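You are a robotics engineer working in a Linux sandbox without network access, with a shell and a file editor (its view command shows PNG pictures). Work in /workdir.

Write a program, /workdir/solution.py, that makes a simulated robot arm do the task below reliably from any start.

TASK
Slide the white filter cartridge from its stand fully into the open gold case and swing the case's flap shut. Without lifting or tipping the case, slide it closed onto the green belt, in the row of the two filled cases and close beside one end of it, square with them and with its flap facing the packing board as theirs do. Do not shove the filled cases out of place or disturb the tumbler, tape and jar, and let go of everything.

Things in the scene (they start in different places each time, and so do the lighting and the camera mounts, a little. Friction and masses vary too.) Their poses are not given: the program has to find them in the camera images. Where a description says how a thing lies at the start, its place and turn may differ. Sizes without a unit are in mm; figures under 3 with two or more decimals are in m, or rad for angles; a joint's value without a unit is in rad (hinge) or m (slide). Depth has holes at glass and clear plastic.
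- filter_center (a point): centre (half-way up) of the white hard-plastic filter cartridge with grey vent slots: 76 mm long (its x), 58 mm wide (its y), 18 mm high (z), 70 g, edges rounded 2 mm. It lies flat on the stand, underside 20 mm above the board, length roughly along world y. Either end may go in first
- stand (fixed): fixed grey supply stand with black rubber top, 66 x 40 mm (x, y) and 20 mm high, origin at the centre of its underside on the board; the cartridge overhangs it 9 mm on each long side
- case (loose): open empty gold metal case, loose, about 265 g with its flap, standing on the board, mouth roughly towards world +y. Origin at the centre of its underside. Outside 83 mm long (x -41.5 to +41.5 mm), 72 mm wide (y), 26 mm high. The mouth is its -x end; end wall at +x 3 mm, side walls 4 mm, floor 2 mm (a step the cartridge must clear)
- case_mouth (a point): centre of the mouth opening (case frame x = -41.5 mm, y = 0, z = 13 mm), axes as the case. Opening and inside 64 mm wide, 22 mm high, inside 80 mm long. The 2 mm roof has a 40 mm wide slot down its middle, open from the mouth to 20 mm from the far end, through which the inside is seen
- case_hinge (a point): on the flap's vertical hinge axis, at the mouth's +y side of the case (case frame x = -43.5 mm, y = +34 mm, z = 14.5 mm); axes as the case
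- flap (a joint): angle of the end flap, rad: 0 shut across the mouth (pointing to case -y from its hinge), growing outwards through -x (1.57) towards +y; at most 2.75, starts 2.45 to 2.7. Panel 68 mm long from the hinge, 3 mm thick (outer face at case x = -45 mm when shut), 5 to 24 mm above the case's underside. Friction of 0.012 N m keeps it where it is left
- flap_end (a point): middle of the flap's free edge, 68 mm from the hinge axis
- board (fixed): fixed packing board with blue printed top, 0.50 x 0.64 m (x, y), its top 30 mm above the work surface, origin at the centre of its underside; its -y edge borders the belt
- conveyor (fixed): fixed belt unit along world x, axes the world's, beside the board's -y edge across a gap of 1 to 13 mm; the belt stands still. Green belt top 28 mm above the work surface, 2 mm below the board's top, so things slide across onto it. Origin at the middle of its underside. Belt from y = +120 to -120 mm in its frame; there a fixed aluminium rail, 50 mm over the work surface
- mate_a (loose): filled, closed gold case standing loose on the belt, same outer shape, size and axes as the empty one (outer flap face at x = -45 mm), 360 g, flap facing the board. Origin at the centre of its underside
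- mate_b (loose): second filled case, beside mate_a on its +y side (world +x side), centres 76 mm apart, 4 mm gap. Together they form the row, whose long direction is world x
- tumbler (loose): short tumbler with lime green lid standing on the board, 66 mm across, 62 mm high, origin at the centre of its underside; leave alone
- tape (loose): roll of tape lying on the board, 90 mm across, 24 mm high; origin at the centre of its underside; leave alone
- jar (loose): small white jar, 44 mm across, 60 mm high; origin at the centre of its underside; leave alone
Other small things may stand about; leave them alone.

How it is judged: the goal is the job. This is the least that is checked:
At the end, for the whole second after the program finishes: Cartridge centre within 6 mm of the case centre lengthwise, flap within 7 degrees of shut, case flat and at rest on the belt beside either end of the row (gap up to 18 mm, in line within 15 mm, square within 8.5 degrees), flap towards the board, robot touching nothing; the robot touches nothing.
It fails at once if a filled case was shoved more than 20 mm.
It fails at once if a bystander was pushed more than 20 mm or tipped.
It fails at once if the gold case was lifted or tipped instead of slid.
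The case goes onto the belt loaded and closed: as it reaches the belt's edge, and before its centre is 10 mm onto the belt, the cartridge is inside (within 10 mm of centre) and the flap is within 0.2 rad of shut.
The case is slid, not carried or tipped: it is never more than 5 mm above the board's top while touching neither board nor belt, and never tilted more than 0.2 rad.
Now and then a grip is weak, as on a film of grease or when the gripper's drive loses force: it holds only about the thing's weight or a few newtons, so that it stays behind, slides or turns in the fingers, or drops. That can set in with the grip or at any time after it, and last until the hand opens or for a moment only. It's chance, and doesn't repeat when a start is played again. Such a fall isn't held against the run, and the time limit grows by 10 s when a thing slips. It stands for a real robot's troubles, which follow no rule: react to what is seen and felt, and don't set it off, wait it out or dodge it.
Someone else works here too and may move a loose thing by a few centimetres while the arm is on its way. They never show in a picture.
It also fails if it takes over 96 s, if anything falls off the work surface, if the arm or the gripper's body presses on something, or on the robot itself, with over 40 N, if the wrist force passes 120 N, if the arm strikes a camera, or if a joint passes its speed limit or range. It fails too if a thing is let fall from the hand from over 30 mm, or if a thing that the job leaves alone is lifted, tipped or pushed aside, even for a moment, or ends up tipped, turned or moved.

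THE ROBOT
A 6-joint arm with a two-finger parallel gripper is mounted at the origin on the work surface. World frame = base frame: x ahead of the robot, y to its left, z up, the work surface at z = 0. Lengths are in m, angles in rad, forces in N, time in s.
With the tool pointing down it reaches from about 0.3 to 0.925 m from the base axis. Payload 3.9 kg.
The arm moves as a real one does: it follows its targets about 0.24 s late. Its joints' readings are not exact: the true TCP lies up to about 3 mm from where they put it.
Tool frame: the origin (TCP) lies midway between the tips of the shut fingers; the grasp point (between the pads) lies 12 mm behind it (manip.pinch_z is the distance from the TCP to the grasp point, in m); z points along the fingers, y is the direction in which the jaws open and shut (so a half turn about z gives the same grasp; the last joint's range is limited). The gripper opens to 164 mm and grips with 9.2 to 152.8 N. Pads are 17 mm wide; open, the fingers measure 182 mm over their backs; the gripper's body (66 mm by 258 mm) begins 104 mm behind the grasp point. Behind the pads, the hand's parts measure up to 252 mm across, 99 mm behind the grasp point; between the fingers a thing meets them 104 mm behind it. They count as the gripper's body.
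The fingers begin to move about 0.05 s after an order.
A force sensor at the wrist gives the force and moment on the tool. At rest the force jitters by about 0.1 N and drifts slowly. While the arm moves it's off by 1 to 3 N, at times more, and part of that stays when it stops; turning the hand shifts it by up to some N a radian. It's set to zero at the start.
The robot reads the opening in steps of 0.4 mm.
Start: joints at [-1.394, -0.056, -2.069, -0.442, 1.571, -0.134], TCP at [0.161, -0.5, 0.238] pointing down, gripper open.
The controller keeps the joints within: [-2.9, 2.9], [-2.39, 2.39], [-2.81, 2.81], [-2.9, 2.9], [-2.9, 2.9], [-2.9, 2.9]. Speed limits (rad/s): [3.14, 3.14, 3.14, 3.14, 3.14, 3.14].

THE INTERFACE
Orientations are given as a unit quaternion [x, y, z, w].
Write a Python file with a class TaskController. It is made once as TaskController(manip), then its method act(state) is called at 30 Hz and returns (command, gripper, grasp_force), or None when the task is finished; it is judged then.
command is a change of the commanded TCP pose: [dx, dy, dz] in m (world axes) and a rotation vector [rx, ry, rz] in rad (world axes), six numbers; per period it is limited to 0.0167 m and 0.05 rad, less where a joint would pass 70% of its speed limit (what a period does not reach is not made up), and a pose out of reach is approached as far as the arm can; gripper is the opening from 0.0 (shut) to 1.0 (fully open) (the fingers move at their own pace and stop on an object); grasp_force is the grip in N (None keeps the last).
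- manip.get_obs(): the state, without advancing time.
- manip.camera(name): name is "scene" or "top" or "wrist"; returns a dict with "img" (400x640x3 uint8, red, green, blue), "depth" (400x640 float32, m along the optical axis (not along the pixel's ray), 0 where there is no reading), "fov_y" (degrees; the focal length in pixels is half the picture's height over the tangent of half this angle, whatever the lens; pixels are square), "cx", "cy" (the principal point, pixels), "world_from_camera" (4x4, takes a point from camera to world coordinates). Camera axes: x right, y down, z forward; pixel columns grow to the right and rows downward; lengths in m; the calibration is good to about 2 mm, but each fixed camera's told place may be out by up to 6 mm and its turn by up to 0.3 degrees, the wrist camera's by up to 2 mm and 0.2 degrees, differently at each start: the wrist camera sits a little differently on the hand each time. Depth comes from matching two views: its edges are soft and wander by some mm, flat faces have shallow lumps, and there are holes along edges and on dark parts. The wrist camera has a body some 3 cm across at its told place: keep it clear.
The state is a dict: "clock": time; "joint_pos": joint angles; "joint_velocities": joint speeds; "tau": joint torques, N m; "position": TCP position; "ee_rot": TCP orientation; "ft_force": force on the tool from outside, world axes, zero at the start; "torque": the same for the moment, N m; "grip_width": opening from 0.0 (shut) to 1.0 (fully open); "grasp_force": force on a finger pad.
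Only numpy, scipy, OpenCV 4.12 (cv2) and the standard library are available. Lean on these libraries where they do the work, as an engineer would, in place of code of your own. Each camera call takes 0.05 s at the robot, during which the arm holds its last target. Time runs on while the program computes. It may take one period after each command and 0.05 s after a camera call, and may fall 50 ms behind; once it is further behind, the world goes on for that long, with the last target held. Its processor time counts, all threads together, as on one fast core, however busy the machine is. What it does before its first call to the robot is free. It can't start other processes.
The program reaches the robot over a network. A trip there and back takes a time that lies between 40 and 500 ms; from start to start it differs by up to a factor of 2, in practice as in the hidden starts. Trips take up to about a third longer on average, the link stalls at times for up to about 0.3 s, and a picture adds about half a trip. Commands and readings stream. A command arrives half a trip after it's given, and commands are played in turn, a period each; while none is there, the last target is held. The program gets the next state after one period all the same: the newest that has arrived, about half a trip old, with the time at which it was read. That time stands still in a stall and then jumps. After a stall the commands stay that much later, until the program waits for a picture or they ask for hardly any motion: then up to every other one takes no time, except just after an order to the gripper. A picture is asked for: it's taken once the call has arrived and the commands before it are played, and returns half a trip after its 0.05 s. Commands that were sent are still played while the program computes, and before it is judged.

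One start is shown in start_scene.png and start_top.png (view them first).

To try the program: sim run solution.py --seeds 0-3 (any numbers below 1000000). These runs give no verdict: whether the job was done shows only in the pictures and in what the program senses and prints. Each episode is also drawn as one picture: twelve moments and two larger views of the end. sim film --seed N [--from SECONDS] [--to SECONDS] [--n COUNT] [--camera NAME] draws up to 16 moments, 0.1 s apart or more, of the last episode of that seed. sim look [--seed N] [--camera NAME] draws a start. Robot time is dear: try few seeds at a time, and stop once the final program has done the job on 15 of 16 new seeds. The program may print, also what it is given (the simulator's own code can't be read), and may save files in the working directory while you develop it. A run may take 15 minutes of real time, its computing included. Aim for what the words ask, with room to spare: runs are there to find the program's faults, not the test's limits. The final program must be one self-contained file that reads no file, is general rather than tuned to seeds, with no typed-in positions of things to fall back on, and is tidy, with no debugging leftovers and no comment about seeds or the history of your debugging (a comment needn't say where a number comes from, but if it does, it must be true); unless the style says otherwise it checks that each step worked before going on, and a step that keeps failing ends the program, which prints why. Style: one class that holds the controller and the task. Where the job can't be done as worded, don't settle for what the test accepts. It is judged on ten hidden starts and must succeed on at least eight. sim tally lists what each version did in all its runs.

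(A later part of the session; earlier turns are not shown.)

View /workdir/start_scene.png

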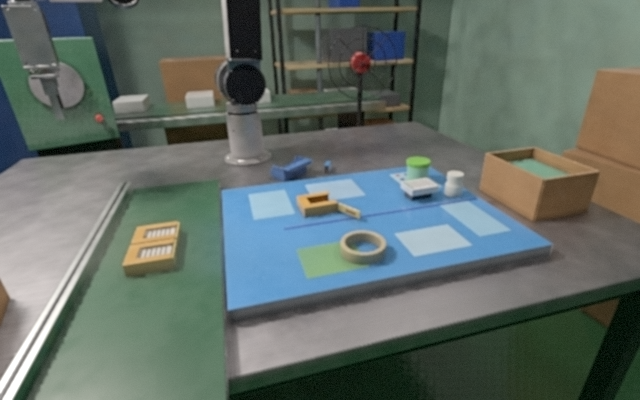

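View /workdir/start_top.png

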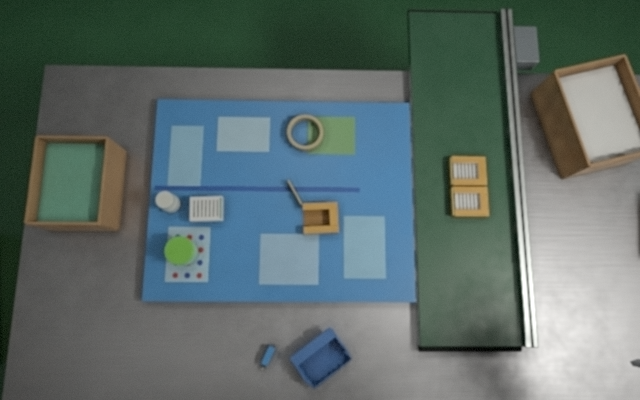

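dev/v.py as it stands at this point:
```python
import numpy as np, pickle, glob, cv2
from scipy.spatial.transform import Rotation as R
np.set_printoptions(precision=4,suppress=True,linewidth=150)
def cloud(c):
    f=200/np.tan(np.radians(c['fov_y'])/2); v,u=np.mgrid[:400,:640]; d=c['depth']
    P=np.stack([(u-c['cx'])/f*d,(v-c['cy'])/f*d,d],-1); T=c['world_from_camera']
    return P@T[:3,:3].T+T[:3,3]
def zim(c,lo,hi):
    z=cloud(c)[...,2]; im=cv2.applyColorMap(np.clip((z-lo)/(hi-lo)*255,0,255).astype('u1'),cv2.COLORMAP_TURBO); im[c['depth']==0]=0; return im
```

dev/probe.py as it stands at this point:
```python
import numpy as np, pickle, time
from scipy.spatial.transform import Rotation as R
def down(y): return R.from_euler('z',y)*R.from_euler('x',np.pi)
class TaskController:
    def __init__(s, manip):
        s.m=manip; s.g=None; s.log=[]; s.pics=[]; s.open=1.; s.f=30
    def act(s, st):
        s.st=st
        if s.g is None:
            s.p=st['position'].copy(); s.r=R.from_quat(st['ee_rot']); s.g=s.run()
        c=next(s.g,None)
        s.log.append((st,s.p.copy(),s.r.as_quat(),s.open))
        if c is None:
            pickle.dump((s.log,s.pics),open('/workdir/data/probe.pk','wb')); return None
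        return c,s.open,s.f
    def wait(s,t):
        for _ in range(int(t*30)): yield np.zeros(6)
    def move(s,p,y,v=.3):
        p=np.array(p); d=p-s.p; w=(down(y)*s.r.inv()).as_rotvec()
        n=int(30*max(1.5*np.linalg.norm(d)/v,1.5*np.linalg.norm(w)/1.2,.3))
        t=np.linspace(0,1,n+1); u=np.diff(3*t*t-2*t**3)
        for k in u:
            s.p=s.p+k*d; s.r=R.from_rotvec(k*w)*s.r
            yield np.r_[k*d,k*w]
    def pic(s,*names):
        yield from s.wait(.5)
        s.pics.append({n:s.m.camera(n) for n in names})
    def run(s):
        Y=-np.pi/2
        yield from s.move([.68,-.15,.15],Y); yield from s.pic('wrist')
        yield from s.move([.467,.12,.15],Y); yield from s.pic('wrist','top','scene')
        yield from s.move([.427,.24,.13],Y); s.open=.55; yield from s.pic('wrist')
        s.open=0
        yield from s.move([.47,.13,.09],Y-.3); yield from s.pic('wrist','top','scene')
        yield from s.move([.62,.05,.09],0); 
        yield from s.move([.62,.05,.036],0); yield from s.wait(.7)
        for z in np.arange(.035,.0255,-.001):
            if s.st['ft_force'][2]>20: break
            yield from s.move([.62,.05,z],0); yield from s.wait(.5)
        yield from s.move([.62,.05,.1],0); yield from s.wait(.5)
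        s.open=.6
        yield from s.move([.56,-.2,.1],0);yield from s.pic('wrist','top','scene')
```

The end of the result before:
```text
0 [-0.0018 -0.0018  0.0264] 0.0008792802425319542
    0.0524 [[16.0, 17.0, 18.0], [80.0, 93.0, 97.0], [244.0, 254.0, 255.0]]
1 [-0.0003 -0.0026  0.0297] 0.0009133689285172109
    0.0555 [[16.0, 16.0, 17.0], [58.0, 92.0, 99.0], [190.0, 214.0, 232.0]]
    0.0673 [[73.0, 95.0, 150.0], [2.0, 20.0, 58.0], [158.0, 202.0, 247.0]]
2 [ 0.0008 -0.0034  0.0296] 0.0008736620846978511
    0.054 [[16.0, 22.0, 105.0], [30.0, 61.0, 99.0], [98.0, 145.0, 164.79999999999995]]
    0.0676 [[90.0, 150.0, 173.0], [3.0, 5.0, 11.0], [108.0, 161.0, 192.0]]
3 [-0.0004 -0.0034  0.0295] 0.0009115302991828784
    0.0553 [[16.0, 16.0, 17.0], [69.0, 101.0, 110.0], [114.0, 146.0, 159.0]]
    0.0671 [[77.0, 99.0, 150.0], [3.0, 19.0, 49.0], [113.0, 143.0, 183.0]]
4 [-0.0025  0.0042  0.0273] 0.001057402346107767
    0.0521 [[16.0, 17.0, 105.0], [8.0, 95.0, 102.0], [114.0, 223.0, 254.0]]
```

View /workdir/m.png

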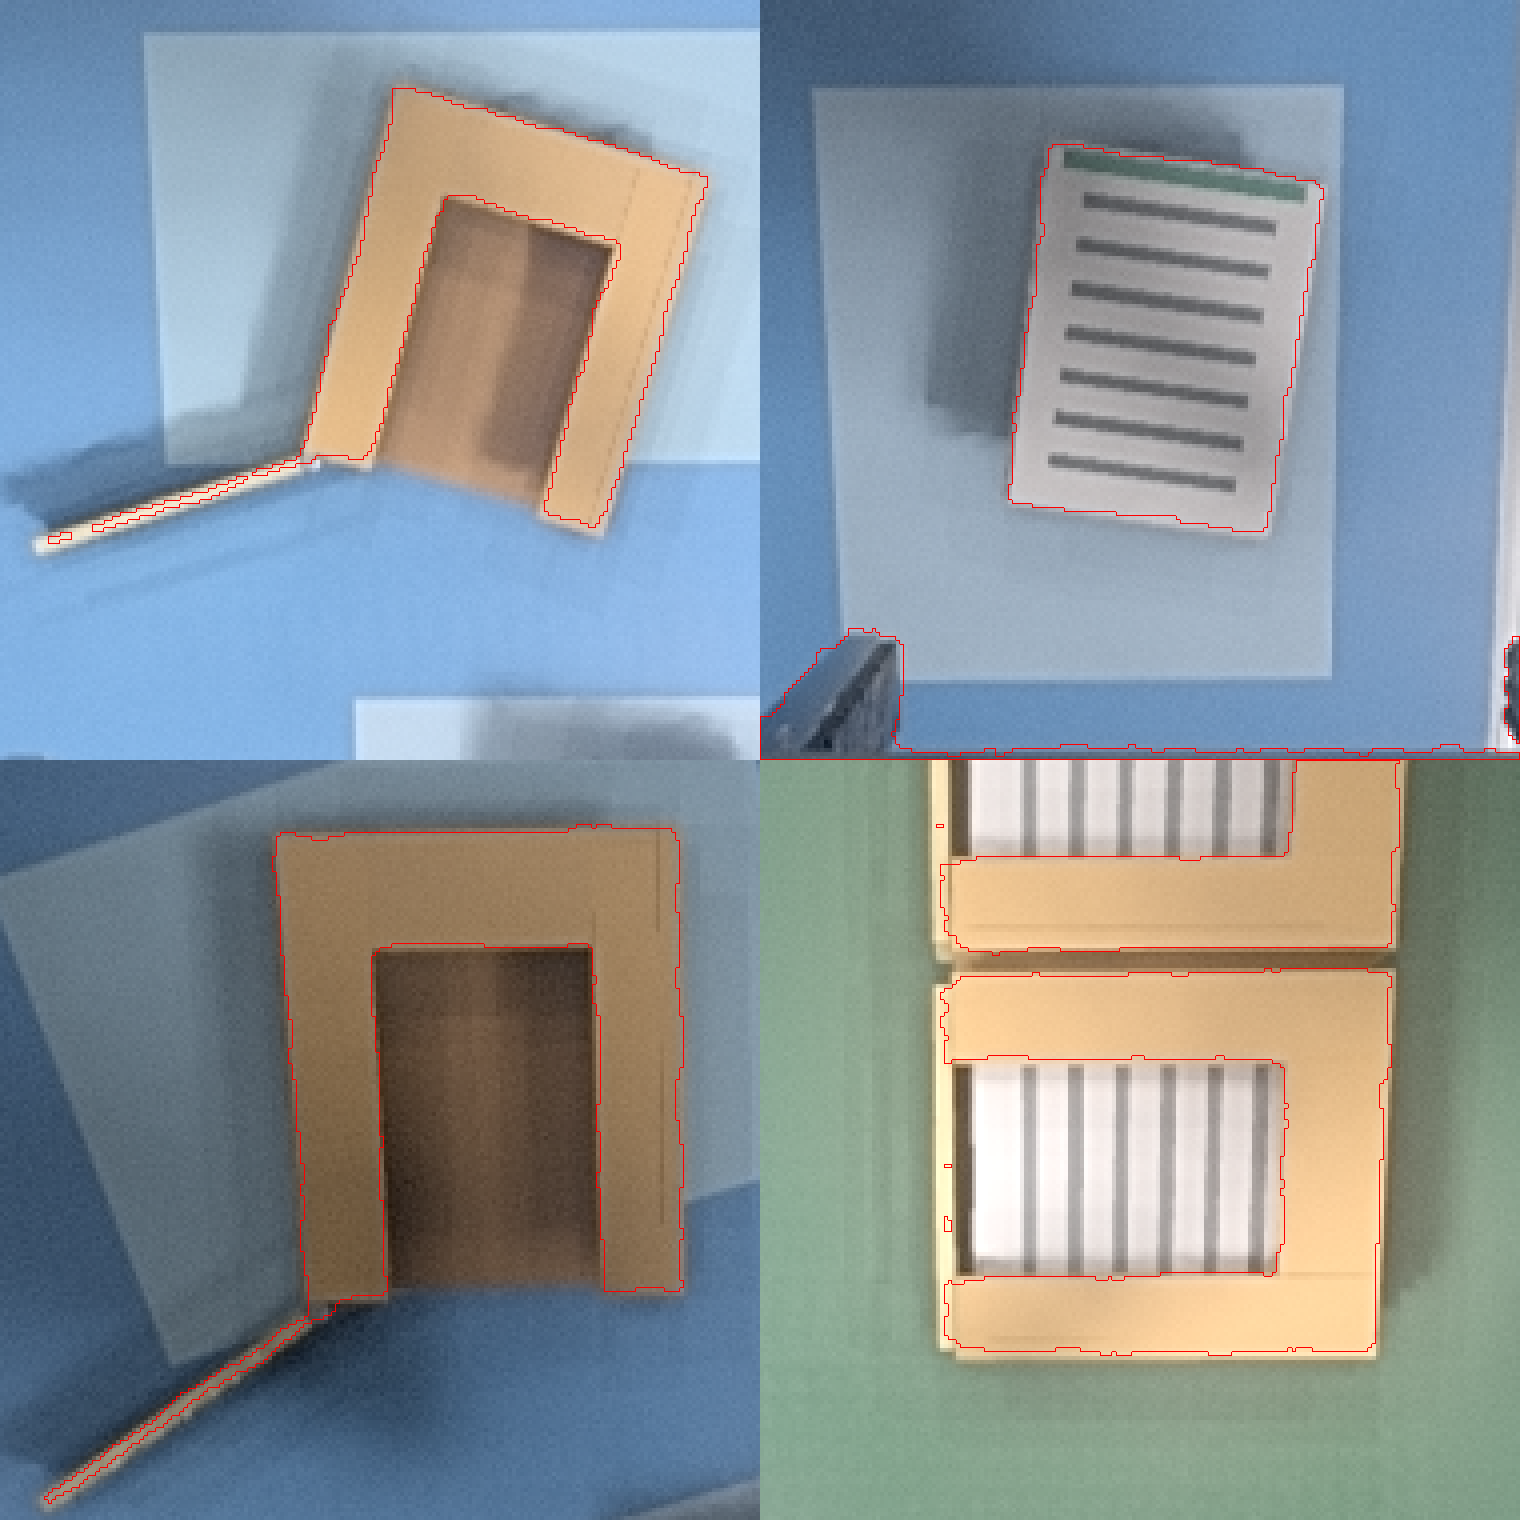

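```bash
cd /workdir; cat > solution.py <<'E'
"""Loads a filter cartridge into its case, shuts the flap and slides the case into the row on the belt.

The top camera gives a first survey; everything the hand acts on is then measured from close by with
the wrist camera. Each phase is a loop of rounds: look, do the one step that is still missing, look again.

A pose is an array [x, y, yaw] on the board's plane and a height is measured from the board's top.
A box is (x_min, x_max, y_min, y_max) in the frame of a pose. The hand always points down.
"""
from types import SimpleNamespace

import cv2
import numpy as np
from scipy.optimize import least_squares
from scipy.spatial.transform import Rotation

MM = 0.001
PERIOD = 1 / 30

# The things
BOARD_TOP = 30 * MM
BELT_DROP = 2 * MM
BELT_WIDTH = 240 * MM
STAND_BOX = np.array([-33, 33, -20, 20]) * MM
STAND_HEIGHT = 20 * MM
CARTRIDGE_LENGTH, CARTRIDGE_WIDTH, CARTRIDGE_HEIGHT = 76 * MM, 58 * MM, 18 * MM
CARTRIDGE_BOX = np.array([-38, 38, -29, 29]) * MM
CARTRIDGE_TOP = [np.array([(-38, -29), (38, -29), (38, 29), (-38, 29)]) * MM]
CASE_LENGTH, CASE_WIDTH, CASE_HEIGHT = 86.5 * MM, 72 * MM, 26 * MM  # with the flap shut
CASE_BOX = np.array([-45, 41.5, -36, 36]) * MM
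CASE_ROOF = [np.array([(-41.5, -36), (41.5, -36), (41.5, 36), (-41.5, 36),
                       (-41.5, 20), (21.5, 20), (21.5, -20), (-41.5, -20)]) * MM]
MOUTH_X, MOUTH_CENTRE_HEIGHT = -41.5 * MM, 13 * MM
SEATED_TAIL_X = -37.5 * MM  # the cartridge's rear face when its nose meets the end wall
HINGE = np.array([-43.5, 34]) * MM
FLAP_BOX = np.array([0, 68, -1.5, 1.5]) * MM
MATE_Y = 38 * MM
ROW_BOX = np.array([-45, 41.5, -74, 74]) * MM
ROW_ROOFS = [CASE_ROOF[0] + (0, y) for y in (-MATE_Y, MATE_Y)]
FLAP_TO_BOARD = -np.pi / 2  # yaw of a case whose flap faces world +y

# The robot
FULL_OPENING = 164 * MM
FINGER_HALF_WIDTH, FINGER_THICKNESS = 8.5 * MM, 9 * MM
WRIST_RANGE = 2.8
VIEW_AHEAD = 68 * MM  # how far along the tool's x axis the middle of the wrist camera's free view lies
FAST, CARRY, CAREFUL, CREEP = 0.35, 0.25, 0.12, 0.05  # peak speeds, m/s
ACCELERATION, TURN_SPEED, TURN_ACCELERATION = 0.8, 1.2, 3.0
LIGHT_GRIP, FIRM_GRIP = 10.0, 35.0
BUMP_FORCE = 30.0
PRESS_FORCE, PRESS_GAIN = 3.0, 0.1 * MM  # N, and m/s per N

# The method
CELL = 3 * MM
TIP_HEIGHT = 7 * MM  # of the fingertips when they push or hold something that stands on the board
TIP_INSET = 3.5 * MM  # of the fingertips above the cartridge's underside
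JAW_PLAY = 7 * MM  # on each side of a thing that the fingers come down around
NOSE_GAP = 4 * MM  # between cartridge and mouth before they meet
LOADING_BOX = np.array([-122, -45, -31, 31]) * MM
SLIDING_BOX = np.array([-62, 59, -36, 36]) * MM  # the case with the open fingers at its ends
FLAP_PUSH_RADIUS = 42 * MM
FLAP_SHUT, FLAP_WIDE_OPEN = 0.06, 2.3
PASSING_GAP, FINAL_GAP = 8 * MM, 5 * MM
MAX_ROUNDS = 9


class TaskController:
    """Steps are generators of arm commands. InterruptedError abandons a round, RuntimeError the task."""

    def __init__(self, manip):
        self.manip = manip
        self.state = manip.get_obs()
        position, rotation = self.state["position"], Rotation.from_quat(self.state["ee_rot"])
        tool_x = rotation.apply([1, 0, 0])
        self.target = np.r_[position, np.arctan2(tool_x[1], tool_x[0])]  # commanded x, y, z, yaw
        self.shoulder_offset = position[:2] @ self.turn(self.state["joint_pos"][0])[:, 1]
        self.start_tool = np.eye(4)
        self.start_tool[:3] = np.c_[rotation.as_matrix(), position]
        self.opening, self.grip_force = FULL_OPENING, FIRM_GRIP
        self.held_width = None  # of the thing in the grip
        self.rest_force = 0.0  # vertical force reading before the last grip
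        self.level = BOARD_TOP  # z of the board's top as the arm measures it nearby
        self.camera_from_tool = self.board = self.hover = self.map_origin = self.height_map = None
        self.stand = self.cartridge = self.cartridge_top = self.case = self.flap = self.row = None
        self.plan = self.run()

    def act(self, state):
        self.state = state
        try:
            return next(self.plan), self.opening / FULL_OPENING, self.grip_force
        except StopIteration:
            print(f"Done after {state['clock']:.1f} s.")
        except RuntimeError as reason:
            print(f"Gave up after {state['clock']:.1f} s: {reason}.")
        return None

    # ------------------------------------------------------------------ the task

    def run(self):
        self.survey()
        yield from self.inspect_row()
        yield from self.repeat(self.loading_round, "load the case")
        yield from self.swing_flap(0.0)
        yield from self.repeat(self.delivery_round, "put the shut case in the row")

    def repeat(self, one_round, purpose):
        trouble = "the steps did not have their effect"
        for _ in range(MAX_ROUNDS):
            try:
                if (yield from one_round()):
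                    return
            except InterruptedError as reason:
                trouble = reason
                print(f"At {self.state['clock']:.1f} s {reason}; trying again.")
                yield from self.recover()
        raise RuntimeError(f"could not {purpose}: {trouble}")

    def loading_round(self):
        """Returns True once the cartridge is seen fully inside the case."""
        view = yield from self.inspect_case((-36 * MM, 0, 0))
        tail = self.measure_tail(view)
        if tail is not None and tail > SEATED_TAIL_X - 2 * MM:
            return True
        if tail is not None:
            yield from self.push_home(tail)
            return False
        yield from self.inspect_cartridge()
        if self.loading_room(self.case, self.obstacles()) < 0:
            yield from self.make_room()
        elif self.flap < FLAP_WIDE_OPEN:
            yield from self.swing_flap(FLAP_WIDE_OPEN + 0.25)
        else:
            yield from self.pick_cartridge()
            yield from self.feed_cartridge()
        return False

    def delivery_round(self):
        """Returns True once the case is seen shut and in its place in the row."""
        if self.case[1] < self.board[2] + 75 * MM:
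            yield from self.inspect_row()
        yield from self.inspect_case((0, 5 * MM, np.pi / 2))
        if self.flap > FLAP_SHUT:
            yield from self.swing_flap(0.0)
            return False
        side, route = self.plan_route()
        place, lane = self.row_place(side, FINAL_GAP), self.row_place(side, PASSING_GAP)
        along, across, skew = self.relative(place, self.case)
        if abs(along) < 6 * MM and abs(across) < 4 * MM and abs(skew) < 0.05:
            print(f"Case placed: gap {(FINAL_GAP + side * across) / MM:.1f} mm, out of line {along / MM:.1f} mm, "
                  f"turned {np.degrees(skew):.1f} deg, flap {np.degrees(self.flap):.1f} deg.")
            return True
        hold = (CASE_BOX[:2].mean(), 0, np.pi / 2)
        yield from self.grip(self.compose(self.case, hold), TIP_HEIGHT + self.ground(self.case[1]), CASE_LENGTH)
        if route:
            yield from self.drag(route, hold)
        else:
            if along < -20 * MM:
                yield from self.drag([self.compose(lane, (along, 0, 0))], hold)
                yield from self.push_across(self.compose(lane, hold))
            yield from self.drag([place], hold)
        yield from self.release(JAW_PLAY)
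        return False

    def recover(self):
        """Lets go of whatever is still in the hand without dropping it, and gets clear."""
        if self.held_width == CARTRIDGE_WIDTH:
            yield from self.lay_down()
        else:
            yield from self.release(4 * MM)

    # ------------------------------------------------------------------ loading

    def pick_cartridge(self):
        tip_height = max(self.cartridge_top - CARTRIDGE_HEIGHT, 0) + TIP_INSET
        obstacles = np.vstack([self.obstacles(tip_height - 4 * MM), self.case_outline()])
        if tip_height > CASE_HEIGHT:
            obstacles = self.obstacles(tip_height - 4 * MM)
        reach = CARTRIDGE_WIDTH / 2 + JAW_PLAY + FINGER_THICKNESS
        fingers = (-FINGER_HALF_WIDTH, FINGER_HALF_WIDTH, -reach, reach)
        obstacles = obstacles[self.distance(self.cartridge, CARTRIDGE_BOX, obstacles) > 0]
        for setback in np.array([8, 0, 16, 24]) * MM:
            grasp = self.compose(self.cartridge, (-setback, 0, 0))
            if self.clearance(grasp, fingers, obstacles) > 2 * MM:
                break
        else:
            raise RuntimeError("there is no room for the fingers beside the cartridge")
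        self.cartridge_in_hand = self.relative(grasp, self.cartridge)
        yield from self.grip(grasp, tip_height, CARTRIDGE_WIDTH)
        if self.clearance(self.cartridge, CARTRIDGE_BOX, self.compose(self.case, (MOUTH_X, 0, 0))[None, :2]) < 5 * MM:
            grasp[:2] -= self.turn(self.case[2]) @ (10 * MM, 0)  # out from under the roof
            yield from self.move(grasp, tip_height + MM, CREEP)

    def feed_cartridge(self):
        """Carries the cartridge to the mouth, lines it up by sight and slides its nose in."""
        ready = (MOUTH_X - NOSE_GAP - CARTRIDGE_LENGTH / 2, 0, 0)
        for _ in range(3):
            hand = self.hand_for(self.compose(self.case, ready))
            yield from self.carry(hand)
            yield from self.inspect_held()
            if self.is_near(hand, self.hand_for(self.compose(self.case, ready)), 10 * MM, 0.15):
                break
        else:
            raise InterruptedError("the case did not stay in place")
        if self.loading_room(self.case, self.obstacles()) < -2 * MM or self.flap < FLAP_WIDE_OPEN:
            raise InterruptedError("the way into the mouth is blocked")
        hand = self.hand_for(self.compose(self.case, ready))
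        yield from self.move(hand, self.height(), CAREFUL)
        for _ in range(4):
            drop = self.cartridge_top - MOUTH_CENTRE_HEIGHT - CARTRIDGE_HEIGHT / 2
            yield from self.move(hand, max(self.height() - drop, 3 * MM), CAREFUL)
            yield from self.inspect_held()
            hand = self.hand_for(self.compose(self.case, ready))
            error = self.relative(hand, self.hand_pose())
            drop = self.cartridge_top - MOUTH_CENTRE_HEIGHT - CARTRIDGE_HEIGHT / 2
            if abs(error[1]) < MM and abs(error[2]) < 0.03 and abs(drop) < 0.7 * MM:
                break
        else:
            raise InterruptedError("the cartridge would not line up with the mouth")
        stroke = MOUTH_X - 23 * MM - self.relative(self.case, hand)[0]  # the fingers stop short of the flap
        yield from self.move(self.compose(hand, (stroke, 0, 0)), self.height(), CREEP)
        yield from self.release(4 * MM)

    def push_home(self, tail):
        """Pushes the cartridge with the shut fingers until it meets the end wall."""
        yield from self.set_jaws(0)
        yield from self.descend(self.compose(self.case, (tail - FINGER_HALF_WIDTH - 6 * MM, 0, 0)), TIP_HEIGHT)
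        end = self.compose(self.case, (SEATED_TAIL_X - FINGER_HALF_WIDTH + 1.5 * MM, 0, 0))
        yield from self.move(end, TIP_HEIGHT, CREEP)
        yield from self.move(self.compose(end, (-12 * MM, 0, 0)), TIP_HEIGHT, CAREFUL)

    def swing_flap(self, goal):
        """Pushes the flap round its hinge with the shut fingers."""
        side = np.sign(self.flap - goal)

        def fingers(angle, gap):
            reach = FINGER_HALF_WIDTH * (abs(np.cos(angle)) + abs(np.sin(angle))) + FLAP_BOX[3]
            point = self.compose(self.flap_pose(angle), (FLAP_PUSH_RADIUS, -side * (reach + gap), 0))
            return np.r_[point[:2], self.case[2]]

        start, tips = fingers(self.flap, 7 * MM), np.array([-1, 1, -1, 1]) * FINGER_THICKNESS
        if self.clearance(start, tips, self.obstacles()) < 2 * MM:
            raise RuntimeError("there is no room for the fingers beside the flap")
        height = TIP_HEIGHT + 2 * MM
        yield from self.set_jaws(0)
        yield from self.descend(start, height)
        arc = [fingers(angle, 0) for angle in np.linspace(self.flap, goal, 30)]
        yield from self.follow(arc + [fingers(goal, -1.5 * MM)], height, CAREFUL * 0.7)
        yield from self.move(fingers(goal, 6 * MM), height, CAREFUL)
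        self.flap = goal

    def make_room(self):
        """Slides the open case to the nearest place where it can be loaded and shut."""
        obstacles = self.obstacles()
        shifts = np.mgrid[-0.06:0.061:0.015, -0.06:0.061:0.015, -0.45:0.46:0.15].reshape(3, -1).T
        for shift in sorted(shifts, key=lambda s: np.linalg.norm(s * (1, 1, 0.08))):
            pose = self.case + shift
            if (self.on_board(pose, 60 * MM) and self.loading_room(pose, obstacles) > 8 * MM
                    and self.route_clearance([pose], (-45 * MM, 42 * MM, -52 * MM, 52 * MM), obstacles) > 5 * MM):
                break
        else:
            raise RuntimeError("there is no room to load the case")
        hold = (0, 0, 0)
        yield from self.inspect_case((0, 0, 0))
        yield from self.grip(self.case, TIP_HEIGHT, CASE_WIDTH)
        yield from self.drag([pose], hold)
        yield from self.release(JAW_PLAY)

    def lay_down(self):
        """Lays the cartridge on a free spot of the board, drawing it back so that it comes to lie flat."""
        obstacles = np.vstack([self.obstacles(), self.case_outline()])
        hand = self.hand_pose()
        if self.height() < CASE_HEIGHT:
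            hand[:2] = self.compose(self.case, (MOUTH_X - NOSE_GAP - CARTRIDGE_LENGTH / 2 - 8 * MM, 0, 0))[:2]
            yield from self.move(hand, self.height(), CREEP)
        shifts = np.mgrid[-0.3:0.31:0.02, -0.3:0.31:0.02, 0:1].reshape(3, -1).T
        spots = (hand + shift for shift in sorted(shifts, key=np.linalg.norm))
        area = np.array([-60, 70, -50, 50]) * MM
        spot = next((spot for spot in spots if self.on_board(spot, 70 * MM) and self.in_reach(spot)
                     and self.clearance(spot, area, obstacles) > 15 * MM), None)
        if spot is None:
            raise RuntimeError("there is no free spot to lay the cartridge down")
        self.held_width = None
        yield from self.fly(self.compose(spot, (20 * MM, 0, 0)), self.hover)
        self.grip_force = LIGHT_GRIP
        yield from self.move(self.hand_pose(), 45 * MM, CAREFUL)
        yield from self.move(spot, TIP_HEIGHT + 3 * MM, CREEP)
        self.cartridge = spot
        yield from self.release(JAW_PLAY)

    def carry(self, hand):
        """Takes the held cartridge to a pose, no higher than the things near the way require."""
        points, heights = self.raised_cells()
        way = np.linspace(self.hand_pose(), hand, 12)[:, None, :2]
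        near = np.linalg.norm(points - way, axis=2).min(axis=0) < 85 * MM
        height = max(heights[near].max(initial=CASE_HEIGHT) + 18 * MM, self.height())
        yield from self.move(self.hand_pose(), height, CAREFUL)
        yield from self.move(hand, height, CARRY)

    def hand_for(self, cartridge):
        """The pose of the hand that puts the held cartridge at the given pose."""
        return self.compose(cartridge, self.relative(self.cartridge_in_hand, np.zeros(3)))

    # ------------------------------------------------------------------ sliding the case

    def row_place(self, side, gap):
        return self.compose(self.row, (0, side * (MATE_Y + CASE_WIDTH + gap), 0))

    def plan_route(self):
        """Picks an end of the row, and the poses that bring the case in line with it (none if it is)."""
        obstacles, options = self.obstacles(), []
        for side in (-1, 1):
            lane = self.row_place(side, PASSING_GAP)
            along, across, skew = self.relative(lane, self.case)
            entry = self.compose(lane, (lane[1] - self.board[2] - 60 * MM, 0, 0))
            in_line = abs(across) < 10 * MM and abs(skew) < 0.15 and self.case[1] < entry[1] + 15 * MM
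            if in_line or (along > -CASE_LENGTH - 10 * MM and abs(across) < 50 * MM):
                return side, []
            if not self.on_board(entry, 42 * MM):
                continue
            for route in ([entry], [np.r_[self.case[0], entry[1:]], entry]):
                room = self.route_clearance(route + [lane], SLIDING_BOX, obstacles)
                length = np.linalg.norm(np.diff([self.case] + route, axis=0)[:, :2], axis=1).sum()
                if room > 3 * MM:
                    options.append((length + 20 * max(40 * MM - room, 0), side, route))
        if not options:
            raise RuntimeError("there is no free way to either end of the row")
        return min(options, key=lambda option: option[0])[1:]

    def drag(self, route, hold):
        """Slides the gripped case through the given poses, pressing it lightly on the surface."""
        for pose in route:
            yield from self.follow([self.compose(pose, hold)], self.height(), CAREFUL, press=True)
            self.case = pose

    def push_across(self, hand):
        """Pushes the case between slack jaws, so that it steps down onto the belt under its own weight."""
        self.held_width = None
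        yield from self.set_jaws(self.jaw_width() + 2.5 * MM)
        yield from self.move(hand, TIP_HEIGHT - BELT_DROP, CAREFUL * 0.7)
        self.case = np.r_[hand[:2], self.row[2]]
        yield from self.close_on(CASE_LENGTH)

    # ------------------------------------------------------------------ arm and gripper

    def hand_pose(self):
        return self.target[[0, 1, 3]]

    def height(self):
        return self.target[2] - self.level

    def jaw_width(self):
        return self.state["grip_width"] * FULL_OPENING

    def wrist_angle(self, pose):
        bearing = np.arctan2(pose[1], pose[0]) - np.arcsin(self.shoulder_offset / np.hypot(*pose[:2]))
        return self.wrap(bearing - pose[2]), bearing

    def in_reach(self, pose):
        return abs(self.wrist_angle(pose)[0]) < WRIST_RANGE

    def command(self, change):
        """Changes the target (x, y, z, yaw) for one period and watches for a bump or a lost grip."""
        self.target = self.target + change
        yield np.r_[change[:3], 0, 0, change[3]]
        if self.held_width and self.jaw_width() < self.held_width - 6 * MM:
            if self.held_width == CARTRIDGE_WIDTH:
                self.cartridge = np.r_[self.state["position"][:2], self.target[3]]
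            else:
                self.case = np.r_[self.state["position"][:2], self.case[2]]
            self.held_width = None
            raise InterruptedError("the grip was lost")
        force = self.state["ft_force"]
        if np.linalg.norm(force) > BUMP_FORCE and force @ change[:3] < 0:
            back = np.r_[self.state["position"] - self.target[:3] + 3 * MM * force / np.linalg.norm(force), 0]
            count = int(np.linalg.norm(back) / (8 * MM)) + 1
            self.target = self.target + back
            yield from [np.r_[back[:3] / count, 0, 0, 0]] * count
            raise InterruptedError("the hand ran into something")

    def wait(self, seconds):
        for _ in range(round(seconds / PERIOD)):
            yield from self.command(np.zeros(4))

    def settle(self):
        """Waits until the readings show the arm at rest, and takes its position as the target."""
        yield from self.wait(0.25)
        for _ in range(60):
            still = np.abs(self.state["joint_velocities"]).max() < 0.006
            if still and np.linalg.norm(self.state["position"] - self.target[:3]) < 3 * MM:
                break
            yield from self.wait(PERIOD)
        self.target[:3] = self.state["position"]

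    def follow(self, poses, height, speed, press=False):
        """Moves smoothly through the poses to the given height, then lets the lagging arm catch up."""
        points = [self.target]
        for pose, z in zip(poses, np.linspace(self.target[2], self.level + height, len(poses) + 1)[1:]):
            wrist, bearing = self.wrist_angle(pose)
            points.append(np.r_[pose[:2], z, bearing - np.clip(wrist, -WRIST_RANGE, WRIST_RANGE)])
        steps = np.diff(points, axis=0)
        lengths, turn = np.linalg.norm(steps[:, :3], axis=1) + 1e-9, np.abs(steps[:, 3]).sum()
        if lengths.sum() < 0.1 * MM and turn < 0.002:
            return
        duration = max(1.5 * lengths.sum() / speed, np.sqrt(6 * lengths.sum() / ACCELERATION),
                       1.5 * turn / TURN_SPEED, np.sqrt(6 * turn / TURN_ACCELERATION))
        time = np.linspace(0, 1, int(duration / PERIOD) + 2)
        progress = (3 * time**2 - 2 * time**3) * lengths.sum()
        path = np.array([np.interp(progress, np.r_[0, lengths.cumsum()], axis) for axis in np.transpose(points)])
        for change in np.vstack([np.diff(path).T, np.zeros((6, 4))]):
            if press:
                excess = self.state["ft_force"][2] - self.rest_force - PRESS_FORCE
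                change[2] += PRESS_GAIN * PERIOD * np.clip(excess, -10, 10)
            yield from self.command(change)

    def move(self, pose, height, speed):
        yield from self.follow([pose], height, speed)

    def fly(self, pose, height):
        """Goes to a pose over the top of everything on the board."""
        if self.height() < self.hover - 5 * MM:
            yield from self.move(self.hand_pose(), self.hover, CARRY)
        yield from self.move(pose, height, FAST)

    def descend(self, pose, height):
        yield from self.fly(pose, self.hover)
        yield from self.move(pose, height, CAREFUL)

    def set_jaws(self, opening):
        self.opening = opening
        for _ in range(60):
            if abs(self.jaw_width() - opening) < MM:
                return
            yield from self.wait(PERIOD)
        raise InterruptedError("the fingers did not move freely")

    def close_on(self, width):
        yield from self.settle()
        self.rest_force = self.state["ft_force"][2]
        self.opening, self.grip_force = width - 15 * MM, FIRM_GRIP
        for _ in range(40):
            if self.state["grasp_force"] > FIRM_GRIP / 2 and abs(self.jaw_width() - width) < 2 * MM:
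                break
            yield from self.wait(PERIOD)
        if abs(self.jaw_width() - width) > 3 * MM:
            raise InterruptedError(f"the fingers closed to {self.jaw_width() / MM:.0f} mm, not {width / MM:.0f} mm")
        self.held_width = width

    def grip(self, pose, height, width):
        yield from self.set_jaws(width + 2 * JAW_PLAY)
        yield from self.descend(pose, height)
        yield from self.close_on(width)

    def release(self, play):
        """Opens the fingers a little and rises straight up."""
        self.held_width = None
        yield from self.wait(0.2)
        yield from self.set_jaws(min(self.jaw_width() + 2 * play, FULL_OPENING))
        yield from self.move(self.hand_pose(), max(self.hover, self.height()), CARRY)

    # ------------------------------------------------------------------ looking

    def survey(self):
        """Finds the board and everything on it, roughly, with the top camera."""
        self.camera_from_tool = np.linalg.inv(self.manip.camera("wrist")["world_from_camera"]) @ self.start_tool
        view = self.picture("top")
        hue, saturation = view.hsv[..., 0], view.hsv[..., 1]
        blue = view.known & (hue > 92) & (hue < 118) & (saturation > 60) & (abs(view.z - BOARD_TOP) < 12 * MM)
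        _, labels, stats, _ = cv2.connectedComponentsWithStats(blue.astype(np.uint8))
        if len(stats) < 2:
            raise RuntimeError("the board was not found")
        board = view.xy[labels == 1 + stats[1:, cv2.CC_STAT_AREA].argmax()]
        self.board = np.percentile(board, [0.2, 99.8], axis=0).T.ravel()
        self.map_origin = self.board[[0, 2]] - (30 * MM, BELT_WIDTH - 20 * MM)
        self.height_map = np.zeros(((self.board[[1, 3]] + 30 * MM - self.map_origin) / CELL).astype(int))
        self.measure_heights(view)
        self.hover = max(80 * MM, self.height_map.max() + 15 * MM)
        centre, over_belt = self.board.reshape(2, 2).mean(axis=1), view.xy[..., 1] < self.board[2]
        inside = self.distance(np.zeros(3), self.board, view.xy) == 0
        roofs, turns = self.roof_pixels(view), np.arange(-0.9, 0.9, 0.1) + FLAP_TO_BOARD
        self.case = self.search(view, CASE_ROOF, roofs, inside, centre, 0.32, turns)
        self.row = self.search(view, ROW_ROOFS, roofs, over_belt, (centre[0], self.board[2] - BELT_WIDTH / 2),
                               0.3, turns)
        self.cartridge_top = STAND_HEIGHT + CARTRIDGE_HEIGHT
        white = view.white & (abs(view.height - self.cartridge_top) < 8 * MM)
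        self.stand = self.cartridge = self.search(view, CARTRIDGE_TOP, white, inside, centre, 0.32,
                                                  np.arange(-np.pi, 0, 0.1))
        for name in ("case", "row", "cartridge"):
            if getattr(self, name) is None:
                raise RuntimeError(f"the {name} was not found")

    def inspect(self, name, viewpoint, locate, height):
        """Looks until the thing is found where it was expected, from higher up while it is lost."""
        extra = 0.0
        for _ in range(5):
            aim = viewpoint()
            yield from self.fly(self.compose(aim, (-VIEW_AHEAD, 0, 0)), height + extra)
            view = yield from self.look()
            found = locate(view)
            if found and not extra and self.is_near(aim, viewpoint(), 25 * MM, 0.4):
                return view
            extra = 0.0 if found else min(extra + 0.15, 0.3)
        raise RuntimeError(f"the {name} was not found")

    def inspect_row(self):
        yield from self.inspect("row", lambda: np.r_[self.row[:2], 0], self.locate_row, self.hover + 70 * MM)

    def inspect_case(self, aim):
        return (yield from self.inspect("case", lambda: self.compose(self.case, aim), self.locate_case, self.hover))

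    def inspect_cartridge(self):
        def viewpoint():
            """Turns the cartridge's pose end for end if that suits the wrist better."""
            def effort(pose):
                unreachable = not self.in_reach(self.compose(pose, (-VIEW_AHEAD, 0, 0))) or not self.in_reach(pose)
                return 10 * unreachable + abs(self.wrist_angle(pose)[0] - self.wrist_angle(self.case)[0])
            self.cartridge = min(self.cartridge, self.cartridge + (0, 0, np.pi), key=effort)
            return self.cartridge

        self.opening = CARTRIDGE_WIDTH + 2 * JAW_PLAY
        yield from self.inspect("cartridge", viewpoint, self.locate_cartridge, self.hover)

    def inspect_held(self):
        """Measures the held cartridge and the case in one picture, so that the camera's errors cancel."""
        view = yield from self.look()
        hand = self.hand_pose()
        top = self.height() - TIP_INSET + CARTRIDGE_HEIGHT
        self.cartridge = self.compose(hand, self.cartridge_in_hand)
        found = self.fit_cartridge(view, top - 16 * MM, top + 12 * MM, 15 * MM, hand[2] + np.arange(-0.2, 0.21, 0.1))
        if found is None or abs(found.pitch) > 0.045:
            raise InterruptedError("the cartridge has turned in the fingers")
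        self.cartridge, self.cartridge_in_hand = found.pose, self.relative(hand, found.pose)
        self.cartridge_top = found.top + found.pitch * 25 * MM
        if self.cartridge_top < top - 9 * MM or not -4 * MM < self.cartridge_in_hand[0] < 32 * MM:
            raise InterruptedError("the cartridge has slid in the fingers")
        self.erase(self.cartridge, CARTRIDGE_BOX)
        if not self.locate_case(view):
            raise InterruptedError("the case is not in front of the hand")

    def look(self):
        yield from self.settle()
        view = self.picture("wrist")
        tool = view.world_from_camera @ self.camera_from_tool
        x, y, z = np.moveaxis((np.dstack([view.xy, view.z]) - tool[:3, 3]) @ tool[:3, :3], 2, 0)
        finger = (abs(x) < 14 * MM) & (abs(abs(y) - self.jaw_width() / 2 - 5 * MM) < 9 * MM) & (z < 3 * MM)
        hand = finger | ((x < 40 * MM) & (z < -40 * MM))
        view.known &= cv2.dilate(hand.astype(np.uint8), np.ones((7, 7))) == 0
        self.measure_heights(view)
        self.level = view.level(self.compose(self.hand_pose(), (VIEW_AHEAD / 2, 0, 0))[:2])
        return view

    def picture(self, camera):
        """Takes a picture and gives each pixel its place in the world and its kind of colour."""
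        shot = self.manip.camera(camera)
        depth, transform = cv2.medianBlur(shot["depth"], 3), shot["world_from_camera"]
        focal = depth.shape[0] / 2 / np.tan(np.radians(shot["fov_y"]) / 2)
        intrinsics = np.array([[focal, 0, shot["cx"]], [0, focal, shot["cy"]], [0, 0, 1]])
        rows, columns = np.indices(depth.shape, dtype=np.float32)
        rays = np.dstack([columns * depth, rows * depth, depth])
        points = cv2.transform(rays, np.c_[transform[:3, :3] @ np.linalg.inv(intrinsics), transform[:3, 3]])
        hsv = cv2.cvtColor(shot["img"], cv2.COLOR_RGB2HSV)
        gold = (hsv[..., 0] > 8) & (hsv[..., 0] < 34) & (hsv[..., 1] > 50)
        bright = cv2.dilate(hsv[..., 2], np.ones((5, 5))) > 0.6 * np.median(hsv[:240:4, ::4, 2])
        return SimpleNamespace(
            xy=points[..., :2], z=points[..., 2], known=depth > 0, hsv=hsv, gold=gold, white=bright & ~gold,
            flat=cv2.morphologyEx(depth, cv2.MORPH_GRADIENT, np.ones((3, 3))) < 0.014 * depth,
            world_from_camera=transform, projection=intrinsics @ np.linalg.inv(transform)[:3])

    def measure_heights(self, view):
        """Adds the board's plane and the heights above it to a view, and updates the height map."""
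        xy, z, known = view.xy[::6, ::6], view.z[::6, ::6], view.known[::6, ::6]
        surface = self.board - (0, 0, BELT_WIDTH - 20 * MM, 0)
        floor = known & (self.distance(np.zeros(3), surface, xy) == 0) & (abs(z - BOARD_TOP) < 12 * MM)
        if floor.sum() < 100:
            raise RuntimeError("the board is out of sight")
        view.level = self.fit_plane(xy[floor], z[floor] - self.ground(xy[floor][:, 1]))
        view.height = view.z - view.level(view.xy)
        use = view.known & view.flat & (view.height < 0.15)
        cells = ((view.xy[use] - self.map_origin) // CELL).astype(int)
        inside = ((cells >= 0) & (cells < self.height_map.shape)).all(axis=1)
        index = np.ravel_multi_index(cells[inside].T, self.height_map.shape)
        count = np.bincount(index, minlength=self.height_map.size)
        total = np.bincount(index, view.height[use][inside], self.height_map.size)
        self.height_map.flat[count > 0] = total[count > 0] / count[count > 0]

    # ------------------------------------------------------------------ finding things in a view

    @staticmethod
    def roof_pixels(view):
        return view.gold & (abs(view.height - CASE_HEIGHT + MM) < 7 * MM)

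    def fit_roofs(self, view, shape, guess, other, other_box, spread):
        """Finds a case or the row near a guess, leaving out the other of the two."""
        region = (view.height < CASE_HEIGHT + 6 * MM) & (self.distance(other, other_box, view.xy) > 0)
        turns = guess[2] + np.arange(-spread, spread, 0.1)
        pose = self.search(view, shape, self.roof_pixels(view), region, guess, 0.12, turns)
        if pose is None:
            return None
        top = CASE_HEIGHT + self.ground(pose[1])
        return self.refine(view, shape, pose, lambda xy: np.full(xy.shape[:-1], top))

    def locate_row(self, view):
        pose = self.fit_roofs(view, ROW_ROOFS, self.row, self.case, CASE_BOX, 0.4)
        self.row = self.row if pose is None else pose
        return pose is not None

    def locate_case(self, view):
        pose = self.fit_roofs(view, CASE_ROOF, self.case, self.row, ROW_BOX, 1.0)
        if pose is not None:
            self.case = pose
            self.flap = self.measure_flap(view)
        return pose is not None and self.flap is not None

    def locate_cartridge(self, view):
        found = self.fit_cartridge(view, 11 * MM, 52 * MM, 0.15, np.arange(0, np.pi, 0.1))
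        if found is None:
            return False
        self.cartridge, self.cartridge_top = found.pose, found.top
        on_stand = abs(found.top - STAND_HEIGHT - CARTRIDGE_HEIGHT) < 3 * MM
        if on_stand and np.linalg.norm(found.pose[:2] - self.stand[:2]) < 15 * MM:
            self.stand = found.pose
        self.erase(found.pose, CARTRIDGE_BOX)
        return True

    def fit_cartridge(self, view, low, high, reach, turns):
        """The pose, top height and pitch of a cartridge whose top lies between two heights."""
        white = view.known & view.white & (view.height > low) & (view.height < high)
        region = (view.xy[..., 1] > self.board[2] - 40 * MM) & ~(view.gold & (view.height > low))
        pose = self.search(view, CARTRIDGE_TOP, white, region, self.cartridge, reach, turns)
        if pose is None:
            return None
        xy, heights = view.xy[white], view.height[white]
        middle = self.distance(pose, 0.8 * CARTRIDGE_BOX, xy) == 0
        top = self.fit_plane(xy[middle], heights[middle])
        pose = self.refine(view, CARTRIDGE_TOP, pose, top)
        if pose is None:
            return None
        pitch = top(self.compose(pose, (1, 0, 0))[:2]) - top(pose[:2])
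        return SimpleNamespace(pose=pose, top=top(pose[:2]), pitch=pitch)

    def measure_flap(self, view):
        """The flap's angle: the direction from the hinge in which a thin wall stands."""
        height = view.height - self.ground(self.case[1])
        points = self.local(self.case, view.xy[view.known & (height > 10 * MM) & (height < 28 * MM)])
        points = points[(points[:, 0] < MOUTH_X) | (points[:, 1] > CASE_BOX[3])] - HINGE
        radius = np.linalg.norm(points, axis=1)
        keep = (radius > 25 * MM) & (radius < 66 * MM)
        bearing, radius = np.arctan2(-points[keep, 0], -points[keep, 1]), radius[keep]
        offsets = abs(bearing - np.arange(0, 2.8, 0.02)[:, None]) * radius
        score = (offsets < 3 * MM).sum(axis=1) - ((offsets > 4.5 * MM) & (offsets < 10 * MM)).sum(axis=1)
        if score.max() < 25:
            return None
        return np.median(bearing[offsets[score.argmax()] < 4 * MM])

    def measure_tail(self, view):
        """The cartridge's rear face along the case, or None unless its nose is well inside the mouth."""
        points = self.local(self.case, view.xy)
        strip = view.known & (abs(points[..., 1]) < 16 * MM)
        edges = np.arange(-130, 21, 1.5) * MM
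        x, height = points[strip][:, 0], view.height[strip]
        seen = np.histogram(x, edges)[0]
        raised = np.histogram(x[(height > 13 * MM) & (height < 24 * MM)], edges)[0]
        covered = (raised > 0.8 * seen) & (seen > 5)
        inside = np.searchsorted(edges, MOUTH_X + 8 * MM)
        if not covered[inside:].any() or not (covered[inside] or covered[-4]):
            return None
        first = inside + covered[inside:].argmax()
        return edges[first - covered[first::-1].argmin() + 1] - MM

    def search(self, view, shape, hits, region, near, reach, turns):
        """Matches an outline against the hit pixels as seen from above; returns a rough pose or None."""
        radius = int(np.linalg.norm(np.vstack(shape), axis=1).max() / CELL) + 4
        half = int(reach / CELL) + radius
        size, use = 2 * half + 1, view.known & region
        cells = np.rint((view.xy[use] - near[:2]) / CELL).astype(int) + half
        inside = ((cells >= 0) & (cells < size)).all(axis=1)
        index = cells[inside] @ (1, size)
        votes = np.bincount(index, 2.0 * hits[use][inside] - 1, size**2)
        grid = (votes / np.maximum(np.bincount(index, minlength=size**2), 1)).reshape(size, size).astype(np.float32)
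        best_score, best = 0.0, None
        for yaw in turns:
            solid = np.zeros((2 * radius + 1,) * 2, np.float32)
            corners = [np.rint(16 * (radius + part @ self.turn(yaw).T / CELL)).astype(np.int32) for part in shape]
            cv2.fillPoly(solid, corners, 1.0, shift=4)
            template = 2 * solid - cv2.dilate(solid, np.ones((7, 7)))
            _, score, _, (column, row) = cv2.minMaxLoc(cv2.matchTemplate(grid, template, cv2.TM_CCORR))
            if score > best_score:
                best_score, best = score, (column, row, yaw, solid > 0)
        if best is None:
            return None
        column, row, yaw, solid = best
        patch = grid[row:row + len(solid), column:column + len(solid)][solid]
        if (patch > 0).sum() < max(0.25 * patch.size, 1.3 * (patch < 0).sum()):
            return None
        return np.r_[near[:2] + (np.array([column, row]) + radius - half) * CELL, yaw]

    def refine(self, view, shape, pose, top):
        """Fits an outline to the edges of a face at height top(xy); returns the pose or None."""
        samples = [(start + share * (end - start), (end - start)[::-1] * (1, -1) / np.linalg.norm(end - start))
                   for part in shape for start, end in zip(part, np.roll(part, -1, axis=0))
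                   for share in np.linspace(0.1, 0.9, int(np.linalg.norm(end - start) / (2 * MM)))]
        # The mouth end of a case is left out: it looks different with the flap shut.
        points, normals = np.array([s for s in samples if s[0][0] > MOUTH_X + MM]).transpose(1, 0, 2)
        lever = points[:, 0] * normals[:, 1] - points[:, 1] * normals[:, 0]
        design = np.c_[normals, lever, np.ones(len(points))]  # shift, turn, and growth of the soft edges
        above = view.height - top(view.xy)
        face, seen = (above > -3 * MM).astype(np.float32), (view.known & (above < 6 * MM)).astype(np.float32)
        for span in np.array([7, 5, 4]) * MM:
            probes = points[:, None] + np.linspace(-span, span, 29)[:, None] * normals[:, None]
            xy = pose[:2] + probes @ self.turn(pose[2]).T
            pixels = np.dstack([xy, view.level(xy) + top(xy), np.ones(xy.shape[:2])]) @ view.projection.T
            pixels = (pixels[..., :2] / pixels[..., 2:]).astype(np.float32)
            on, visible = (cv2.remap(image, pixels, None, cv2.INTER_LINEAR) for image in (face, seen))
            good = (visible.min(axis=1) > 0.99) & (on[:, 0] > 0.5) & (on[:, -1] < 0.5)
            if good.sum() < 20:
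                return None
            offsets = (on[good].mean(axis=1) - 0.5) * 2 * span
            fit = least_squares(lambda p: np.r_[design[good] @ p - offsets, p * (0.05, 0.05, 0.002, 0.05)],
                                np.zeros(4), loss="soft_l1", f_scale=0.5 * MM)
            pose = self.compose(pose, fit.x[:3])
        return pose

    @staticmethod
    def fit_plane(xy, z):
        """A robust plane through points, as a function of xy."""
        centre = xy.mean(axis=0)
        design = np.c_[xy - centre, np.ones(len(xy))]
        fit = least_squares(lambda p: design @ p - z, [0, 0, np.median(z)], lambda p: design, loss="cauchy", f_scale=MM)
        return lambda points: (points - centre) @ fit.x[:2] + fit.x[2]

    # ------------------------------------------------------------------ free space

    def ground(self, y):
        """The height of the surface at a world y: the board or the belt."""
        return np.where(y < self.board[2], -BELT_DROP, 0.0)

    def on_board(self, pose, margin):
        return self.distance(np.zeros(3), self.board + np.array([1, -1, 1, -1]) * margin, pose[:2]) == 0

    def flap_pose(self, angle, case=None):
        return self.compose(self.case if case is None else case, (*HINGE, -np.pi / 2 - angle))

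    def raised_cells(self):
        cells = np.argwhere(self.height_map > 10 * MM)
        return self.map_origin + (cells + 0.5) * CELL, self.height_map[tuple(cells.T)]

    def erase(self, pose, box):
        """Takes a thing whose pose is tracked out of the height map."""
        raised = tuple(np.argwhere(self.height_map > 10 * MM).T)
        self.height_map[raised] *= self.distance(pose, box, self.raised_cells()[0]) > 8 * MM

    def obstacles(self, above=10 * MM):
        """Points of everything higher than `above`, other than the cases and the cartridge."""
        for pose, box in ((self.case, CASE_BOX), (self.flap_pose(self.flap), FLAP_BOX), (self.row, ROW_BOX)):
            self.erase(pose, box)
        points, heights = self.raised_cells()
        points = points[heights > above]
        return np.vstack([points, self.box_points(self.stand, STAND_BOX)]) if above < STAND_HEIGHT else points

    def case_outline(self):
        return np.vstack([self.box_points(self.case, CASE_BOX), self.box_points(self.flap_pose(self.flap), FLAP_BOX)])

    def loading_room(self, case, obstacles):
        """The clearance of everything that loading and shutting a case at this pose sweeps over."""
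        if not self.in_reach(self.compose(case, (-36 * MM - VIEW_AHEAD, 0, 0))):
            return -np.inf
        sweep = [(self.flap_pose(angle, case), FLAP_BOX) for angle in np.linspace(0, self.flap, 16)]
        behind_flap = (self.flap_pose(self.flap, case), np.array([28, 56, -34, 0]) * MM)
        fingers = (case, np.array([-102, -55, -43, 43]) * MM)
        return min(self.clearance(pose, box, obstacles)
                   for pose, box in [(case, LOADING_BOX), fingers, behind_flap] + sweep) - 3 * MM

    def route_clearance(self, route, box, obstacles):
        poses = [self.case] + route
        return min(self.clearance(pose, box, obstacles)
                   for start, end in zip(poses, poses[1:]) for pose in np.linspace(start, end, 12))

    def clearance(self, pose, box, obstacles):
        return self.distance(pose, box, obstacles).min(initial=np.inf)

    # ------------------------------------------------------------------ plane geometry

    @staticmethod
    def wrap(angle):
        return (angle + np.pi) % (2 * np.pi) - np.pi

    @staticmethod
    def turn(yaw):
        return np.array([[np.cos(yaw), -np.sin(yaw)], [np.sin(yaw), np.cos(yaw)]])

    def compose(self, frame, pose):
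        """A pose given in a frame, in world terms."""
        return np.r_[frame[:2] + self.turn(frame[2]) @ pose[:2], frame[2] + pose[2]]

    def local(self, frame, points):
        return (points - frame[:2]) @ self.turn(frame[2])

    def relative(self, frame, pose):
        return np.r_[self.local(frame, pose[:2]), self.wrap(pose[2] - frame[2])]

    def is_near(self, pose, other, distance, angle):
        offset = self.relative(pose, other)
        return np.linalg.norm(offset[:2]) < distance and abs(offset[2]) < angle

    def distance(self, pose, box, points):
        """From points to a box; zero inside it."""
        x, y = np.moveaxis(self.local(pose, points), -1, 0)
        return np.hypot(x - np.clip(x, box[0], box[1]), y - np.clip(y, box[2], box[3]))

    def box_points(self, pose, box):
        grid = np.mgrid[box[0]:box[1]:15j, box[2]:box[3]:12j].reshape(2, -1).T
        return pose[:2] + grid @ self.turn(pose[2]).T
E
cat > dev/tail.py <<'E'

_Base = TaskController
import pickle as _pk, time as _tm
class _M:
    def __init__(s, m, o): s.m=m; s.o=o
    def get_obs(s): return s.m.get_obs()
    def camera(s, n):
        c=s.m.camera(n); s.o.pics.append((n,s.o.state,s.o.target.copy(),c)); return c
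class TaskController(_Base):
    def __init__(s, m):
        s.pics=[]; s.log=[]; s.cpu=0
        _Base.__init__(s,_M(m,s))
        for n in "survey inspect_row inspect_case inspect_cartridge inspect_held pick_cartridge feed_cartridge push_home swing_flap make_room lay_down drag push_across close_on release".split():
            s._wrapf(n)
    def _say(s,n,extra=''):
        f=lambda p:'-' if p is None else '(%.1f %.1f %.1f)'%(p[0]*1e3,p[1]*1e3,np.degrees(p[2]))
        print('%.1f %s case%s flap %s cart%s top %.1f row%s lvl %.1f w %.1f'%(s.state['clock'],n,f(s.case),None if s.flap is None else round(s.flap,3),f(s.cartridge),s.cartridge_top*1e3,f(s.row),s.level*1e3,s.jaw_width()*1e3),extra)
    def _wrapf(s,n):
        g=getattr(s,n)
        def w(*a,**k):
            s.phase=n
            r=yield from g(*a,**k)
            s.phase=''
            if n.startswith('inspect'): s._say(n, s.relative(s.case,s.cartridge).round(4) if n=='inspect_held' else '')
            elif n not in('close_on','release'): print('%.1f %s'%(s.state['clock'],n))
            return r
        def w2():
            g(); s._say(n,s.board.round(3))
        setattr(s,n,w2 if n=='survey' else w)
    def measure_tail(s,v):
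        t=_Base.measure_tail(s,v); print('   tail',t); return t
    def fit_cartridge(s,*a):
        t=_Base.fit_cartridge(s,*a); print('   pitch',None if t is None else round(t.pitch,3)); return t
    phase=''
    def act(s, st):
        t=_tm.process_time()
        try: r=_Base.act(s,st)
        except Exception:
            import traceback; print(traceback.format_exc()); r=None
        s.cpu+=_tm.process_time()-t
        s.log.append((st,s.target.copy(),s.opening,s.phase))
        if r is None:
            print('cpu',round(s.cpu,1))
            _pk.dump((s.log,s.pics),open('/workdir/data/run_%d_%d.pk'%(s.pics[1][3]['world_from_camera'][0,3]*1e5,_tm.time()%1e5),'wb'))
        return r
E
cat > dev/go.sh <<'E'
cd /workdir; cat solution.py dev/tail.py $2 > dev/run.py; sim run dev/run.py --seeds $1
E
cat > dev/off.py <<'E'
import sys; sys.path[:0]=['/workdir','/workdir/dev']
from v import *
import time, solution as S
class M:
    def __init__(s,d): s.d=d
    def get_obs(s): return s.d['st']
    def camera(s,n): return s.d[n]
def drain(g):
    try:
        while True: next(g)
    except StopIteration as e: return e.value
E
python3 - <<'E'
import sys; sys.path.insert(0,'dev')
from off import *
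for f in sorted(glob.glob('data/start*')):
    d=pickle.load(open(f,'rb')); c=S.TaskController(M(d)); t=time.process_time(); c.survey()
    print(time.process_time()-t,c.board,c.case,c.row,c.cartridge,c.hover,c.shoulder_offset)
    if abs(c.case[0]-.467)<.01 and c.case[1]>.02: c1=c
c=c1
log,pics=pickle.load(open('data/probe.pk','rb'))
c.settle=lambda:iter(())
for k,(p,w) in enumerate([((.68,-.15,.15,-1.57),1),((.467,.12,.15,-1.57),1),((.427,.24,.13,-1.57),.55),((.47,.13,.09,-1.87),0),((.56,-.2,.1,0),.6)]):
    c.manip.d['wrist']=pics[k]['wrist']; c.target=np.array(p); c.state['grip_width']=w
    t=time.process_time(); v=drain(c.look()); t1=time.process_time()
    print(k,c.level,c.locate_row(v),c.row,c.locate_case(v),c.case,c.flap,c.locate_cartridge(v),c.cartridge,c.cartridge_top,c.measure_tail(v),t1-t,time.process_time()-t1)
    if k==3: print('room',c.loading_room(c.case,c.obstacles()), c.plan_route())
    if k in(0,4):
        k0=c.case; c.case=c.compose(c.row,(0,-.038,0)); print('mate flap',c.measure_flap(v),c.measure_tail(v)); c.case=k0
E
```

```text
0.143227891 [ 0.3519  0.8525 -0.104   0.5367] [ 0.5452  0.1173 -0.9708] [ 0.5902 -0.242  -1.5708] [ 0.5512  0.3753 -1.3416] 0.08 0.07024728344103094
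0.13476839500000004 [ 0.3469  0.847  -0.0922  0.5511] [ 0.4649  0.0435 -1.9708] [ 0.6809 -0.2122 -1.5708] [ 0.4259  0.1965 -1.8416] 0.080216253499796 0.0702336080560348
0.132481375 [ 0.3566  0.8612 -0.1017  0.5403] [ 0.4499 -0.0117 -2.1708] [ 0.4679 -0.2247 -1.5708] [ 0.6539  0.2973 -1.8416] 0.08 0.07022255332820472
0.1327611849999999 [ 0.3485  0.8449 -0.0996  0.5393] [ 0.5037 -0.0081 -1.7708] [ 0.4527 -0.2226 -1.5708] [ 0.6627  0.2799 -1.8416] 0.08006190988443405 0.07023572759851357
0 0.02834510134395976 True [ 0.6864 -0.2255 -1.5641] False [ 0.4649  0.0435 -1.9708] None False [ 0.4259  0.1965 -1.8416] 0.038000000000000006 None 0.046664049000000096 0.076817299
mate flap -0.010231899124073535 -0.038
1 0.02963648329871293 False [ 0.6864 -0.2255 -1.5641] True [ 0.4735  0.035  -1.8489] 2.5600558543881027 False [ 0.4259  0.1965 -1.8416] 0.038000000000000006 None 0.03829889799999986 0.07677577800000002
2 0.029504715075942354 False [ 0.6864 -0.2255 -1.5641] False [ 0.4735  0.035  -1.8489] 2.5600558543881027 True [0.4338 0.1858 1.4316] 0.038067623023838 None 0.035207513999999884 0.08736235500000022
3 0.029335977370654985 False [ 0.6864 -0.2255 -1.5641] True [ 0.4737  0.0354 -1.8466] 2.5751611739893363 False [0.4338 0.1858 1.4316] 0.038067623023838 None 0.03263730099999984 0.07673591899999987
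room 0.003528982178251208 (-1, [array([ 0.5671, -0.0322, -1.5641])])
4 0.028531334790923187 True [ 0.6856 -0.225  -1.5626] False [ 0.4737  0.0354 -1.8466] 2.5751611739893363 False [0.4338 0.1858 1.4316] 0.038067623023838 None 0.03400856199999991 0.06963533600000016
mate flap -0.00808773843944172 -0.038
```

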